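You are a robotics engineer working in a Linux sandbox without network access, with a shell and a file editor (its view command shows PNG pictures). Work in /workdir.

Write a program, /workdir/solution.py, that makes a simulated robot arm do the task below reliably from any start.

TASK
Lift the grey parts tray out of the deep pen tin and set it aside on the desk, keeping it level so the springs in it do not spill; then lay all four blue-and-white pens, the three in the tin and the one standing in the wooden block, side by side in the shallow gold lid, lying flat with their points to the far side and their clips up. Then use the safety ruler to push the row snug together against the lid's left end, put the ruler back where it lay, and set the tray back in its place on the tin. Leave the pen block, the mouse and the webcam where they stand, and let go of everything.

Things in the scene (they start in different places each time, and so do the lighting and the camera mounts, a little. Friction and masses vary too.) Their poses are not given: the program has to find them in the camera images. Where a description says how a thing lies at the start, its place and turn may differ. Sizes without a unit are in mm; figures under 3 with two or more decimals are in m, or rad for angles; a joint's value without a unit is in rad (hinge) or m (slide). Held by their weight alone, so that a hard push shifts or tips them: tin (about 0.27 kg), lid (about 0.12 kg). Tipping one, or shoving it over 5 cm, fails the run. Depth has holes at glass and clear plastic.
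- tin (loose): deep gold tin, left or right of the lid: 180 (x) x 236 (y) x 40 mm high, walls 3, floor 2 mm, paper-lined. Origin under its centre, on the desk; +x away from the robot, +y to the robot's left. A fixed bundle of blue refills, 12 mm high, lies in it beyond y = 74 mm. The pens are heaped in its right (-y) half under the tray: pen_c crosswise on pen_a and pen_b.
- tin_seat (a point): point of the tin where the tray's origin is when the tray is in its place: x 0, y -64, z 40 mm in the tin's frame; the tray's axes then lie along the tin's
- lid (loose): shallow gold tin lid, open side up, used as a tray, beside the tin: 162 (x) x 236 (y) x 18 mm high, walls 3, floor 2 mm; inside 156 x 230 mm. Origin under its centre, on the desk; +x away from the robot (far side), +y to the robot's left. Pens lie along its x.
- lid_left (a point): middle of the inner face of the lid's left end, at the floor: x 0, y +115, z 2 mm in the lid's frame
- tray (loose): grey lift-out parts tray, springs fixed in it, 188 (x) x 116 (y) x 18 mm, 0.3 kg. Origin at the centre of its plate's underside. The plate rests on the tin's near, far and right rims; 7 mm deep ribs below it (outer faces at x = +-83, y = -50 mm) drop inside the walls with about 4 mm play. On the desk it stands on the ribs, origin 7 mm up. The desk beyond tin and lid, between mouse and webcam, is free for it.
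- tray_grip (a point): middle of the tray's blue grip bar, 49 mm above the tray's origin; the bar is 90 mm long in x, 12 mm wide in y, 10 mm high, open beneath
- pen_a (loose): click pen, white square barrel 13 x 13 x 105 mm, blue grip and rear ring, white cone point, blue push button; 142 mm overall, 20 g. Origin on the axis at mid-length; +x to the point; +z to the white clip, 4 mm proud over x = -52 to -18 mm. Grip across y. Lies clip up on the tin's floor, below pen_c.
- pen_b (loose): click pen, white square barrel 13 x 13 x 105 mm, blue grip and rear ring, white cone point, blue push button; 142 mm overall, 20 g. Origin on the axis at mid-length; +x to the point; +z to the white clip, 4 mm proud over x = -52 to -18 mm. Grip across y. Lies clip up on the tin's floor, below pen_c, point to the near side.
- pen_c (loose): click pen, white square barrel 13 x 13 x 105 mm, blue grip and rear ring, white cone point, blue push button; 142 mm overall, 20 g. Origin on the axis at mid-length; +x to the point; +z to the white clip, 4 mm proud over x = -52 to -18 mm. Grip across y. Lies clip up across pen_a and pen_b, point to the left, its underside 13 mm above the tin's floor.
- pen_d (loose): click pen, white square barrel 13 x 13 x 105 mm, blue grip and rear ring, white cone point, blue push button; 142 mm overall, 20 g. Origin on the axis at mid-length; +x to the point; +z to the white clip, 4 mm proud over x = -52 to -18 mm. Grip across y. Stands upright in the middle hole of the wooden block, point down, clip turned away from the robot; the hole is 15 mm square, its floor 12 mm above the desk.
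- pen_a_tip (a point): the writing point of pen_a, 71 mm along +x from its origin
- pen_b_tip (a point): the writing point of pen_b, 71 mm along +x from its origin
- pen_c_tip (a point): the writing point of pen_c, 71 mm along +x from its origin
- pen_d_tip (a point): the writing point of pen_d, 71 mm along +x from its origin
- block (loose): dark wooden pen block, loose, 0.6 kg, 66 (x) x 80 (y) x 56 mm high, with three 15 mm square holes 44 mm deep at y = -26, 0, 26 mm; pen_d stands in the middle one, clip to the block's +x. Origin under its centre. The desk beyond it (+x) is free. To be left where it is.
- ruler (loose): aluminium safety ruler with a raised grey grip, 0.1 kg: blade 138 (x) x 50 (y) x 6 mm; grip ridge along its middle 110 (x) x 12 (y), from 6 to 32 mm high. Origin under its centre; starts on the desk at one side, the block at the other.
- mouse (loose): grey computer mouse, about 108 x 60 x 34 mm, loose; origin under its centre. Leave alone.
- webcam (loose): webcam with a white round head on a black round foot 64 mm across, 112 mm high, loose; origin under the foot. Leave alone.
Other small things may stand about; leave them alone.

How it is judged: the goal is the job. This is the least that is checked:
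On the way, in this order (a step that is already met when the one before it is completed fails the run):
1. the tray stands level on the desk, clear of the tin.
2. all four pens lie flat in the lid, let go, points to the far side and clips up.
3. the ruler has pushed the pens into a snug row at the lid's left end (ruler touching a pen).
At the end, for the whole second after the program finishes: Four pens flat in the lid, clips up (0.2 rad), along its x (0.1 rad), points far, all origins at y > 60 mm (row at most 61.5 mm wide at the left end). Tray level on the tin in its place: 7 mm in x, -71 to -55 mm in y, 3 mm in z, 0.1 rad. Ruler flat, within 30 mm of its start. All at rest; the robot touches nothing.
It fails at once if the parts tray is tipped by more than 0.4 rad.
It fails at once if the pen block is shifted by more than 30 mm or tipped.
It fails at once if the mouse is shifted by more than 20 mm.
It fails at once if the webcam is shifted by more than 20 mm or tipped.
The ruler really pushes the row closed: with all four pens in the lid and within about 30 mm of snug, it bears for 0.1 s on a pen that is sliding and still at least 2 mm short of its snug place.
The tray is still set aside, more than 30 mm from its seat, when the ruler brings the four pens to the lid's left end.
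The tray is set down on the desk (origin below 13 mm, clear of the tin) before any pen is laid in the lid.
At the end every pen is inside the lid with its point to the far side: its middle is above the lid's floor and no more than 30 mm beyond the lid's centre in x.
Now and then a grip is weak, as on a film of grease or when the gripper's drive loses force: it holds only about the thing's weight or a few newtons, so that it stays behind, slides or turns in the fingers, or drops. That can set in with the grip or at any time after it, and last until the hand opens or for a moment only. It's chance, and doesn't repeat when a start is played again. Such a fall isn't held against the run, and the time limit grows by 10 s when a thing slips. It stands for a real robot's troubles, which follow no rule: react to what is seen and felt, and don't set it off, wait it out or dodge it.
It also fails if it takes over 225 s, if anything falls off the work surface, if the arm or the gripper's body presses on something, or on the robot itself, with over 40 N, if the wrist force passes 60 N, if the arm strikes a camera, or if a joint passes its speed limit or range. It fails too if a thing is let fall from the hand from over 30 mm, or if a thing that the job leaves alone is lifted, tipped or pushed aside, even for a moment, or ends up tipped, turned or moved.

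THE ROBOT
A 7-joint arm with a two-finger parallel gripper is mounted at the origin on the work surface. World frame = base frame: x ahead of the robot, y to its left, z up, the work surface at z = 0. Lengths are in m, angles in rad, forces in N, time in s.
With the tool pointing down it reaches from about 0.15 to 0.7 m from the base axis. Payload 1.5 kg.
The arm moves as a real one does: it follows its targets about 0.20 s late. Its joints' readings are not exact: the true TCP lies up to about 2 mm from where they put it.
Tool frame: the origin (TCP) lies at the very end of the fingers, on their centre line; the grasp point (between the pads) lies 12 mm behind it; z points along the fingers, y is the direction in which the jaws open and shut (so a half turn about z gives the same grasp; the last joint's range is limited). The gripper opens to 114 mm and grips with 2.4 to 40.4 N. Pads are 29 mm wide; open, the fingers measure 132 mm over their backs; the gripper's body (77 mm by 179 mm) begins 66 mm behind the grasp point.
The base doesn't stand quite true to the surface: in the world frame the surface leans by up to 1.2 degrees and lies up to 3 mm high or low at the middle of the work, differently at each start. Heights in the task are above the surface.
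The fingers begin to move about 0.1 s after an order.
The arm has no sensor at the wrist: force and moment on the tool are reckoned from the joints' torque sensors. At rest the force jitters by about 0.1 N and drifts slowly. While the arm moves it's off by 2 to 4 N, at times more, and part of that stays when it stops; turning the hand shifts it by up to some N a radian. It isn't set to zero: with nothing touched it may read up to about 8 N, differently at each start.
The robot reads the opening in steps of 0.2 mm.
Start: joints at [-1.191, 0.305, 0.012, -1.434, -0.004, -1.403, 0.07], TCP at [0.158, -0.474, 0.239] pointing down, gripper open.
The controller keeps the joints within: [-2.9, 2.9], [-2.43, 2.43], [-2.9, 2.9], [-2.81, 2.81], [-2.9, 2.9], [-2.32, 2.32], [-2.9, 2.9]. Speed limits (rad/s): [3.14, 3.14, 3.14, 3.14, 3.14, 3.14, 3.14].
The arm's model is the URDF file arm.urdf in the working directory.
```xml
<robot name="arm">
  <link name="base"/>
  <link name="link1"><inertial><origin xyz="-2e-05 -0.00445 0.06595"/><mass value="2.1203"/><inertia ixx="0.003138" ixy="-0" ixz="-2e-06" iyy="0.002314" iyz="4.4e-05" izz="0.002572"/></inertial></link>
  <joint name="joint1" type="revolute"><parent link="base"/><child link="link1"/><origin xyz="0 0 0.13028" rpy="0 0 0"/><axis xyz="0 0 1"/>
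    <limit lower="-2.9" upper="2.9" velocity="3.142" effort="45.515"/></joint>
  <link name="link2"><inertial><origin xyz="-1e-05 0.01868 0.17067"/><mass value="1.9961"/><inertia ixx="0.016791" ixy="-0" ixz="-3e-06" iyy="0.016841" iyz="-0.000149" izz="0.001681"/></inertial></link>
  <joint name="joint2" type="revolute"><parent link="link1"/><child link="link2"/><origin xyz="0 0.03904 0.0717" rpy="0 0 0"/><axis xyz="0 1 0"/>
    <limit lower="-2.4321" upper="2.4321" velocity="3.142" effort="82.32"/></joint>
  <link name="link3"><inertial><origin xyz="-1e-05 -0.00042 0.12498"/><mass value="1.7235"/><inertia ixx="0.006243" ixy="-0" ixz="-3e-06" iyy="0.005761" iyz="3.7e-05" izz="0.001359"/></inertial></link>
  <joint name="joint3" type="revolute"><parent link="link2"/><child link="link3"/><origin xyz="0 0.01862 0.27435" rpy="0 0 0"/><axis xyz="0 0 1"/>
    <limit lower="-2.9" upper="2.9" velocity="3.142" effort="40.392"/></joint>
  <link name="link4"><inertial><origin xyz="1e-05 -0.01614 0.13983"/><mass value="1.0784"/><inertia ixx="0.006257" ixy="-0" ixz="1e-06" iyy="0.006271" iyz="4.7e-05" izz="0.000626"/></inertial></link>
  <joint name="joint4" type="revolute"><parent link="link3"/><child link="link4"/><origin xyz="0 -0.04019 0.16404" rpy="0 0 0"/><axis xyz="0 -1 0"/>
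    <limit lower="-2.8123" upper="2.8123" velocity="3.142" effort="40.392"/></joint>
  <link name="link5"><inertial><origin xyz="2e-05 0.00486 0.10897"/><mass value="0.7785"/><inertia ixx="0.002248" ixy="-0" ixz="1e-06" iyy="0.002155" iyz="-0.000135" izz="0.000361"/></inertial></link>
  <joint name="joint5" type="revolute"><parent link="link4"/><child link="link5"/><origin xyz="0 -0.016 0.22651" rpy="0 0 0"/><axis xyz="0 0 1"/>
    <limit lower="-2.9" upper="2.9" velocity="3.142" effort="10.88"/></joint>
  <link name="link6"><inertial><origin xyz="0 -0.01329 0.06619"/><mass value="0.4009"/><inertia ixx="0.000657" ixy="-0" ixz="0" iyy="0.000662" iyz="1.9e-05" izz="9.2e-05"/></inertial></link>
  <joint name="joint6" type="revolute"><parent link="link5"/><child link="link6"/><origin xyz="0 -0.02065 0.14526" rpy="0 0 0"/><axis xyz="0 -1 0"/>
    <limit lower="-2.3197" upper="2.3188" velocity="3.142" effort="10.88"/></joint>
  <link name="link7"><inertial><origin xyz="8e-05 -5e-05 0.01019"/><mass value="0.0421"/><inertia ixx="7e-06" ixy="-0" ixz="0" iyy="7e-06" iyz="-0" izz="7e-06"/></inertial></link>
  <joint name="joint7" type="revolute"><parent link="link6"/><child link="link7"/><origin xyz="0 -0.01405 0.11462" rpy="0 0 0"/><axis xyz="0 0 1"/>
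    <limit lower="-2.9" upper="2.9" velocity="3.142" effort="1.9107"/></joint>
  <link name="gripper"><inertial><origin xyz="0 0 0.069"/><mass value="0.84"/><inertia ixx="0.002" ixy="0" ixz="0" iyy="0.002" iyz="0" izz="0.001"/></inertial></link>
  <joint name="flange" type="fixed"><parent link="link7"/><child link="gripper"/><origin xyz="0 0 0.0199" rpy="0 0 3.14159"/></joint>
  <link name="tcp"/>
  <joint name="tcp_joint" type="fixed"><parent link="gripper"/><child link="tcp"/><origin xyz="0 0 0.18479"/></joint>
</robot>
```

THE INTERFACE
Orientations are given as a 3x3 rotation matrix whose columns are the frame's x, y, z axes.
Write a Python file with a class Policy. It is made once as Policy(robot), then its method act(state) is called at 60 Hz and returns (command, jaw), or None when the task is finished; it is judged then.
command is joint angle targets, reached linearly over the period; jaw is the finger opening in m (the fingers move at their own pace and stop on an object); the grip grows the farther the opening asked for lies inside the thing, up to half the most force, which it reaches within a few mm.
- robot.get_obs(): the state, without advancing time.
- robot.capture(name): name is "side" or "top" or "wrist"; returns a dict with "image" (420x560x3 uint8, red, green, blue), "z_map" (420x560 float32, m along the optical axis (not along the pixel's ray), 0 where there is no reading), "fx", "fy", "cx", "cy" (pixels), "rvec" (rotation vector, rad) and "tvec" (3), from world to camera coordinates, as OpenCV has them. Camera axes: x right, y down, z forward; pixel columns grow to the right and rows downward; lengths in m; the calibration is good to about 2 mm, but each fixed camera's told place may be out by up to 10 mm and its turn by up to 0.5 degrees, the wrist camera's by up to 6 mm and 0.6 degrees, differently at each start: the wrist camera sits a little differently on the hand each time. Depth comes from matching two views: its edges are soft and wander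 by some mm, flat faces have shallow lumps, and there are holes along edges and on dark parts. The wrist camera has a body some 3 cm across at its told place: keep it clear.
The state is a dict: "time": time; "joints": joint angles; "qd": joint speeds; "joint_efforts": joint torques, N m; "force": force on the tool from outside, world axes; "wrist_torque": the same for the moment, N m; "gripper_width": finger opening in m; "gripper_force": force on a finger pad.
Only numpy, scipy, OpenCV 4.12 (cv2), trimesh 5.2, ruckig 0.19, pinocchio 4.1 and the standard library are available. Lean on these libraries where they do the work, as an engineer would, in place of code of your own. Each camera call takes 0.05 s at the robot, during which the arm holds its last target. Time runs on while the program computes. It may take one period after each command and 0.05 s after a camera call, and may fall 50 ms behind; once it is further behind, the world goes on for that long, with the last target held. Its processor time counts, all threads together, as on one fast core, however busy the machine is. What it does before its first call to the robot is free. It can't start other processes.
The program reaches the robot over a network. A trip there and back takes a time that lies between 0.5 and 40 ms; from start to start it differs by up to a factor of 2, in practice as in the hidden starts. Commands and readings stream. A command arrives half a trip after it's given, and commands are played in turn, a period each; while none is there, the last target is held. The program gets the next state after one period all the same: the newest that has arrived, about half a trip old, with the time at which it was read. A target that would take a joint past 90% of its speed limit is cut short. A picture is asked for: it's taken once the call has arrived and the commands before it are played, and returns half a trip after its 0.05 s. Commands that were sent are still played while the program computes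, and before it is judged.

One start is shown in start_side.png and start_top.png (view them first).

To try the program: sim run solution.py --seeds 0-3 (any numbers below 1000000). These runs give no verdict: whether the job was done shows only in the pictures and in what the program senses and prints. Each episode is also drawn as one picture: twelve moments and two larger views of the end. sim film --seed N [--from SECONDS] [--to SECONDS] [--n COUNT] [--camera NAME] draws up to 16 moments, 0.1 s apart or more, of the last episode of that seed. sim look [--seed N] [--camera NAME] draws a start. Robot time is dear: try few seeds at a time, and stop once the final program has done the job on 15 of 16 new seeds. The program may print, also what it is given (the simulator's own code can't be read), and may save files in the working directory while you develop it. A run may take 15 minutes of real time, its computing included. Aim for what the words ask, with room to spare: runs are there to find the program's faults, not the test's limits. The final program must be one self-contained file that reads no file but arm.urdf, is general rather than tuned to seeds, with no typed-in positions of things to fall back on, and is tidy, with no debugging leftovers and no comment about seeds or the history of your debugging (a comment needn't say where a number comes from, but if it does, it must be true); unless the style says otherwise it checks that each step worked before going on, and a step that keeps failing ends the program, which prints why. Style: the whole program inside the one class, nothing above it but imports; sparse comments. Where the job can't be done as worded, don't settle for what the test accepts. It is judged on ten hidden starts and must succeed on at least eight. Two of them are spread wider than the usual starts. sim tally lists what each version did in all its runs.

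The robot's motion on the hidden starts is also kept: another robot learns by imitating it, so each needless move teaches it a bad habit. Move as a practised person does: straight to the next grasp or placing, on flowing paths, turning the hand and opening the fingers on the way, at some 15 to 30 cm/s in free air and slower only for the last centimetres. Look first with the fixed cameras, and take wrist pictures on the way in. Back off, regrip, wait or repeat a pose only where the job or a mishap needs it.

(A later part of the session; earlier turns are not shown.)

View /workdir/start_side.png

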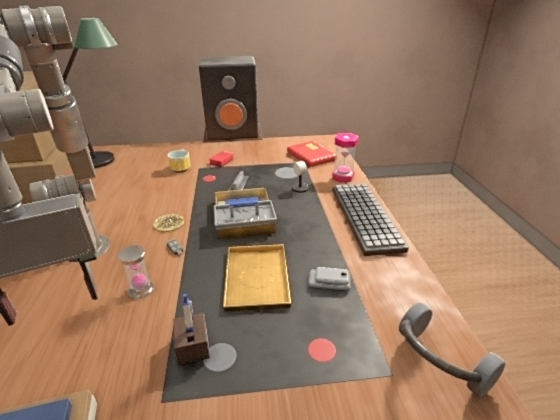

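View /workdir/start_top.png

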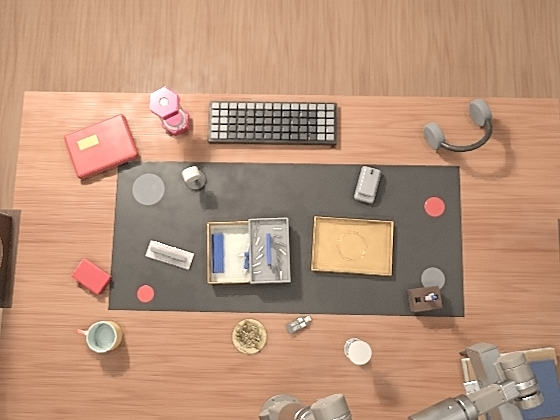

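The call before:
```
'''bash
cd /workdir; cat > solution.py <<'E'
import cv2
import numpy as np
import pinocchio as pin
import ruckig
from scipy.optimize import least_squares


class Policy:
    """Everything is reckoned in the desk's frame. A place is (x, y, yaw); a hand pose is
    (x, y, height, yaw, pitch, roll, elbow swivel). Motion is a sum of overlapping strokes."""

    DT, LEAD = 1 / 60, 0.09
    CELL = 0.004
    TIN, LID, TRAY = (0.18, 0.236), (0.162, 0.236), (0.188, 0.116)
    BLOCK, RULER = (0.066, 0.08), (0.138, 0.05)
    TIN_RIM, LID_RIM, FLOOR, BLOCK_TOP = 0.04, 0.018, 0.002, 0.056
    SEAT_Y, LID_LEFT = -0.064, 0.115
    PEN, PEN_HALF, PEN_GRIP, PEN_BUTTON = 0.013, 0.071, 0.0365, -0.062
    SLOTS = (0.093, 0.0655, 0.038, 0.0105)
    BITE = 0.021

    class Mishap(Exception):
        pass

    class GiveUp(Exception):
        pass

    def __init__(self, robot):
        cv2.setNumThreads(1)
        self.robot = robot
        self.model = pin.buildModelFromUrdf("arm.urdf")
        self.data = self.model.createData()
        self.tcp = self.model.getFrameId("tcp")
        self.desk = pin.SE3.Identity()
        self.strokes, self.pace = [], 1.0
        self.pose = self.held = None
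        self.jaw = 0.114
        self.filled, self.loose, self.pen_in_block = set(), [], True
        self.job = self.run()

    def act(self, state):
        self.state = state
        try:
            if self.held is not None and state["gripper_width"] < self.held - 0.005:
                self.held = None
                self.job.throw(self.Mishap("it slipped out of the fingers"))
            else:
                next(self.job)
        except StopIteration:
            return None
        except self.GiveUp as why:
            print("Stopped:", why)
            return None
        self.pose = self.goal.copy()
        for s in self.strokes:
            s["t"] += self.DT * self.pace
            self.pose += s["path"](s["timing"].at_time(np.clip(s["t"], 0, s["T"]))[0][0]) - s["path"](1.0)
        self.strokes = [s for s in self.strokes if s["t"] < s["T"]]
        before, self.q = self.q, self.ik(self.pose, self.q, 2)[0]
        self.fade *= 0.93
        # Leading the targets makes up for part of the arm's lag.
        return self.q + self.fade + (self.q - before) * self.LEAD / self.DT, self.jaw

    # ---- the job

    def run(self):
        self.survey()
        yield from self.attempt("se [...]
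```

View /workdir/m.png

```text
0.43 [ 0.506 -0.157 -0.08 ] [ 0.523  0.235 -0.08 ] [ 0.583  0.422 -0.12 ] [ 0.464 -0.371 -0.14 ] [ 0.712 -0.096 -1.571] 1473 0.012143995843297839
0.45 [0.567 0.197 0.   ] [ 0.566 -0.024  0.   ] [ 0.502  0.464 -0.24 ] [ 0.408 -0.462  0.77 ] [ 0.728  0.024 -1.571] 1031 0.01884313721422167
0.41 [0.494 0.003 0.   ] [ 0.487 -0.251 -0.08 ] [ 0.557 -0.456  0.12 ] [0.507 0.414 0.51 ] [ 0.696  0.    -1.571] 1659 0.017543782066632558
0.45 [ 0.494 -0.124 -0.08 ] [0.503 0.274 0.   ] [ 0.448  0.452 -0.24 ] [ 0.475 -0.426 -1.44 ] [ 0.704 -0.048 -1.571] 1486 0.017440034296727358
0.45 [ 0.474 -0.255 -0.08 ] [ 0.455  0.123 -0.08 ] [ 0.536  0.34  -0.36 ] [ 0.404 -0.363 -0.14 ] [ 0.672  0.008 -0.08 ] 1305 0.017383125172665527
0.41 [ 0.502 -0.144  0.   ] [0.523 0.25  0.   ] [0.429 0.459 0.72 ] [ 0.507 -0.359 -0.79 ] [ 0.712 -0.064  1.571] 1331 0.01662646254495083
0.39 [0.479 0.024 0.   ] [ 0.531 -0.199 -0.08 ] [0.537 0.325 0.24 ] [ 0.487 -0.43  -0.66 ] [ 0.688  0.048 -1.571] 1207 0.018310634196820885
0.47 [0.598 0.123 0.   ] [ 0.626 -0.119  0.08 ] [ 0.482  0.402 -0.24 ] [ 0.436 -0.43  -0.92 ] [ 0.408  0.12  -1.571] 1333 0.018112986875725934
moving [ 19.346   7.336 -16.076  -2.544   2.308]
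{'at': array([0.491, 0.017, 0.088]), 'axis': array([-1.   , -0.016,  0.006]), 'length': np.float64(0.08764492990585461), 'width': np.float64(0.012683410028125616), 'yaw': np.float64(-3.125346362263282), 'pitch': np.float64(-0.0060241920676627645)}
   ms 9
tray [ 19.213   7.245 -16.041  -2.676   3.321]
{'at': array([0.49 , 0.014, 0.089]), 'axis': array([-1.   , -0.021,  0.004]), 'length': np.float64(0.08901749946141127), 'width': np.float64(0.011482846017613516), 'yaw': np.float64(-3.120341475029876), 'pitch': np.float64(-0.004033352621419716)}
   ms 11
tray2 [ 19.279   7.571 -15.894  -2.385   3.292]
{'at': array([0.491, 0.013, 0.09 ]), 'axis': array([-1.   , -0.02 ,  0.002]), 'length': np.float64(0.08953767426202973), 'width': np.float64(0.011373031091314552), 'yaw': np.float64(-3.121929952129159), 'pitch': np.float64(-0.0019123132568283697)}
   ms 12
tray3 [ 19.47    7.704 -15.865  -2.003   3.038]
   ms 2
tray4 [ 19.443   7.817 -15.777  -1.813   3.148]
   ms 2
tray5 [ 19.867   7.294 -15.953  -2.511   3.996]
DBG holding slope 0.000 z -18.6 n 160
   ms 6
tray6 [ 20.096   7.212 -15.977  -2.89    4.154]
   ms 2
tray7 [ 19.512   6.823 -15.756  -3.774   4.111]
{'at': array([0.711, 0.024, 0.055]), 'axis': array([0.008, 1.   , 0.001]), 'length': np.float64(0.08857467630052968), 'width': np.float64(0.01132152405161976), 'yaw': np.float64(1.5623112770236656), 'pitch': np.float64(-0.0010344785897305712)}
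   ms 15
tin [ 19.427   6.669 -15.705  -3.237   4.241]
DBG pen [-10.3 275.4  21.8] yaw 1.823 pitch -0.009 True [33.5 13.5 15.7  5.7 98.1]
DBG pen [ -8.8 243.3   8.9] yaw 3.041 pitch -0.006 True [33.5 12.9 15.9  5.9 96.9]
DBG rim 0.04 [490.7  77.2  12.9] [0.64 0.24 0.36 0.44]
[(0, 0.026), (-0.022, 0.017)]
   ms 25
tin2 [ 19.118   6.809 -15.494  -2.752   4.092]
DBG pen [-19.2 314.7   9.4] yaw -0.016 pitch -0.004 True [32.9 12.8 10.6  5.8 97.9]
DBG pen [ -9.6 274.   22.1] yaw 1.826 pitch -0.001 True [33.2 14.4 13.5  5.6 98.3]
DBG pen [ -8.3 242.9   9. ] yaw 3.040 pitch -0.009 True [33.6 15.1 17.9  6.6 96.2]
DBG rim 0.04 [490.8  77.2  12.9] [0.65 0.09 0.48 0.24]
[(-0.022, 0.017), (0, 0.026), (-0.022, 0.017)]
   ms 27
tin3 [ 18.275   6.536 -14.975  -3.225   3.629]
DBG pen [ -8.3 273.7  22.2] yaw 1.821 pitch -0.001 True [32.7 12.7 12.4  5.5 98.2]
DBG pen [-17.5 314.1   9.3] yaw -0.017 pitch -0.009 True [33.7 12.1 16.   5.5 98.3]
DBG pen [ -6.8 242.1   9.3] yaw 3.043 pitch 0.000 True [ 33.3  13.5   5.    4.3 100.5]
DBG rim 0.04 [491.2  75.4  12.9] [0.47 0.49 0.   0.24]
[(0, 0.026), (-0.022, 0.017), (-0.022, 0.017)]
   ms 25
lid [ 17.814   6.975 -14.834  -3.406   3.504]
DBG rim 0.018 [ 490.6 -234.2  -65.8] [0.43 0.63 0.57 0.27]
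   ms 7
lid [ 17.819   7.12  -14.872  -3.449   3.343]
DBG rim 0.018 [ 490.1 -233.3  -65.8] [0.55 0.42 0.52 0.41]
   ms 7
lid [ 17.783   7.094 -14.929  -3.513   2.837]
DBG rim 0.018 [ 491.1 -232.8  -65.8] [0.43 0.57 0.22 0.55]
   ms 7
block [ 17.829   6.912 -14.933  -3.536   3.088]
DBG block [ 554.7 -440.6  120. ] [63.795 77.847] 29 [ 557.466 -439.085]
[ 0.556 -0.44 ]
   ms 11
block2 [ 17.809   6.728 -14.908  -3.677   3.417]
DBG block [ 557.2 -440.1  -40. ] [64.187 78.499] 30 [ 558.511 -438.606]
[ 0.558 -0.439]
   ms 11
ruler [ 17.598   5.746 -15.149  -3.249   2.826]
{'at': array([0.505, 0.422, 0.026]), 'axis': array([-0.879, -0.476, -0.001]), 'length': np.float64(0.10914819301268998), 'width': np.float64(0.012822603385816258), 'yaw': np.float64(-2.64543854698376), 'pitch': np.float64(0.0008709149584032888)}
   ms 9
ruler2 [ 18.087   6.218 -15.237  -2.176   3.267]
{'at': array([0.507, 0.422, 0.027]), 'axis': array([-0.877, -0.48 ,  0.   ]), 'length': np.float64(0.11126100506459921), 'width': np.float64(0.01181847862198591), 'yaw': np.float64(-2.6410262233066377), 'pitch': np.float64(-3.3985787706691054e-05)}
   ms 10
moving [ 4.36  14.899 -4.817  2.992  1.885]
{'at': array([ 0.492, -0.156,  0.088]), 'axis': array([-0.997,  0.078,  0.006]), 'length': np.float64(0.08853638761101666), 'width': np.float64(0.01101000523770496), 'yaw': np.float64(3.0637789775798305), 'pitch': np.float64(-0.00634076952963736)}
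   ms 7
tray [ 4.881 14.046 -5.273  3.131  3.216]
{'at': array([ 0.491, -0.159,  0.089]), 'axis': array([-0.997,  0.076,  0.001]), 'length': np.float64(0.08935733545152164), 'width': np.float64(0.011363769623635873), 'yaw': np.float64(3.065526365425948), 'pitch': np.float64(-0.0008329836021546691)}
   ms 8
tray2 [ 5.154 14.25  -5.212  3.477  3.517]
{'at': array([ 0.491, -0.159,  0.089]), 'axis': array([-0.997,  0.079,  0.002]), 'length': np.float64(0.0890990554848688), 'width': np.float64(0.01134825118888906), 'yaw': np.float64(3.0627458002765566), 'pitch': np.float64(-0.0021114802355853106)}
   ms 8
tray3 [ 5.57  14.356 -5.229  3.931  3.673]
   ms 1
tray4 [ 5.646 14.511 -5.137  4.108  3.81 ]
   ms 1
tray5 [ 5.084 14.377 -4.899  3.559  3.344]
DBG holding slope 0.000 z -21.2 n 158
   ms 4
tray6 [ 4.315 14.691 -4.442  3.161  2.626]
   ms 1
tray7 [ 3.579 14.155 -4.237  2.272  2.107]
{'at': array([0.709, 0.027, 0.056]), 'axis': array([-0.004,  1.   , -0.006]), 'length': np.float64(0.08841123756083402), 'width': np.float64(0.011277982282764951), 'yaw': np.float64(1.5748533364736232), 'pitch': np.float64(0.005539260662695261)}
   ms 9
tin [ 3.524 14.119 -4.195  2.589  2.368]
DBG pen [  12.4 -372.5   21.7] yaw 1.501 pitch -0.010 True [33.  13.2 14.2  5.1 98.1]
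DBG pen [  16.6 -337.8    9.4] yaw 3.069 pitch -0.009 True [31.6 12.1  9.5  4.6 92.8]
DBG rim 0.04 [495.  -95.5 -84.5] [0.68 0.25 0.58 0.36]
[(0, 0.026), (-0.022, 0.026)]
   ms 19
tin2 [ 3.393 14.168 -4.081  2.819  2.376]
DBG pen [  13.1 -409.8    8.8] yaw 0.231 pitch -0.015 True [33.  14.5  9.4  5.7 97.4]
DBG pen [  12.8 -373.3   22.2] yaw 1.498 pitch -0.005 True [33.2 13.1 11.4  5.1 98.9]
DBG pen [  16.2 -338.2    9.2] yaw 3.077 pitch -0.007 True [33.4 12.9 15.8  5.2 96.9]
DBG rim 0.04 [495.4 -95.9 -81.1] [0.68 0.22 0.69 0.39]
[(-0.022, 0.017), (0, 0.026), (-0.022, 0.017)]
   ms 22
tin3 [ 2.559 14.263 -3.593  2.538  1.653]
DBG pen [  13.7 -373.4   22.3] yaw 1.494 pitch -0.008 True [32.5 12.9  8.1  5.2 99.7]
DBG pen [  17.6 -338.6    9.5] yaw 3.078 pitch -0.006 True [33.2 12.2 13.5  5.1 98. ]
DBG pen [  14.6 -410.2    8.9] yaw 0.229 pitch -0.008 True [33.3 13.8 13.   5.2 96.2]
DBG rim 0.04 [495.4 -97.6 -84.5] [0.56 0.53 0.   0.42]
[(0, 0.026), (-0.022, 0.017), (-0.022, 0.017)]
   ms 21
lid [ 3.507 12.904 -4.31   1.462  1.69 ]
DBG rim 0.018 [517.8 223.1 -84.2] [0.56 0.56 0.61 0.17]
   ms 7
lid [ 3.157 12.636 -4.161  2.011  1.496]
DBG rim 0.018 [516.9 222.6 -84.2] [0.57 0.45 0.46 0.41]
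   ms 6
lid [ 2.034 12.784 -3.615  2.844  0.274]
DBG rim 0.018 [517.8 224.3 -84.2] [0.54 0.53 0.48 0.32]
   ms 6
block [ 2.143 12.556 -3.64   3.32   0.206]
DBG block [569.  422.7 -80. ] [64.034 78.03 ] 31 [572.758 422.482]
[0.571 0.423]
   ms 11
block2 [ 2.372 12.491 -3.715  3.874  0.041]
DBG block [569.5 422.7  20. ] [64.321 77.435] 26 [572.739 423.069]
[0.571 0.423]
   ms 11
ruler [ 1.983 13.646 -3.881  3.742 -0.026]
{'at': array([ 0.449, -0.376,  0.026]), 'axis': array([-0.994,  0.107,  0.007]), 'length': np.float64(0.11061821596158287), 'width': np.float64(0.012234025421948451), 'yaw': np.float64(3.0340519799540235), 'pitch': np.float64(-0.006814023080055363)}
   ms 10
ruler2 [ 2.076 13.373 -3.851  3.3    0.172]
{'at': array([ 0.45 , -0.376,  0.027]), 'axis': array([-0.994,  0.107,  0.005]), 'length': np.float64(0.11210083247743519), 'width': np.float64(0.012303757671806286), 'yaw': np.float64(3.0343765162107155), 'pitch': np.float64(-0.005332175406653848)}
   ms 11
```

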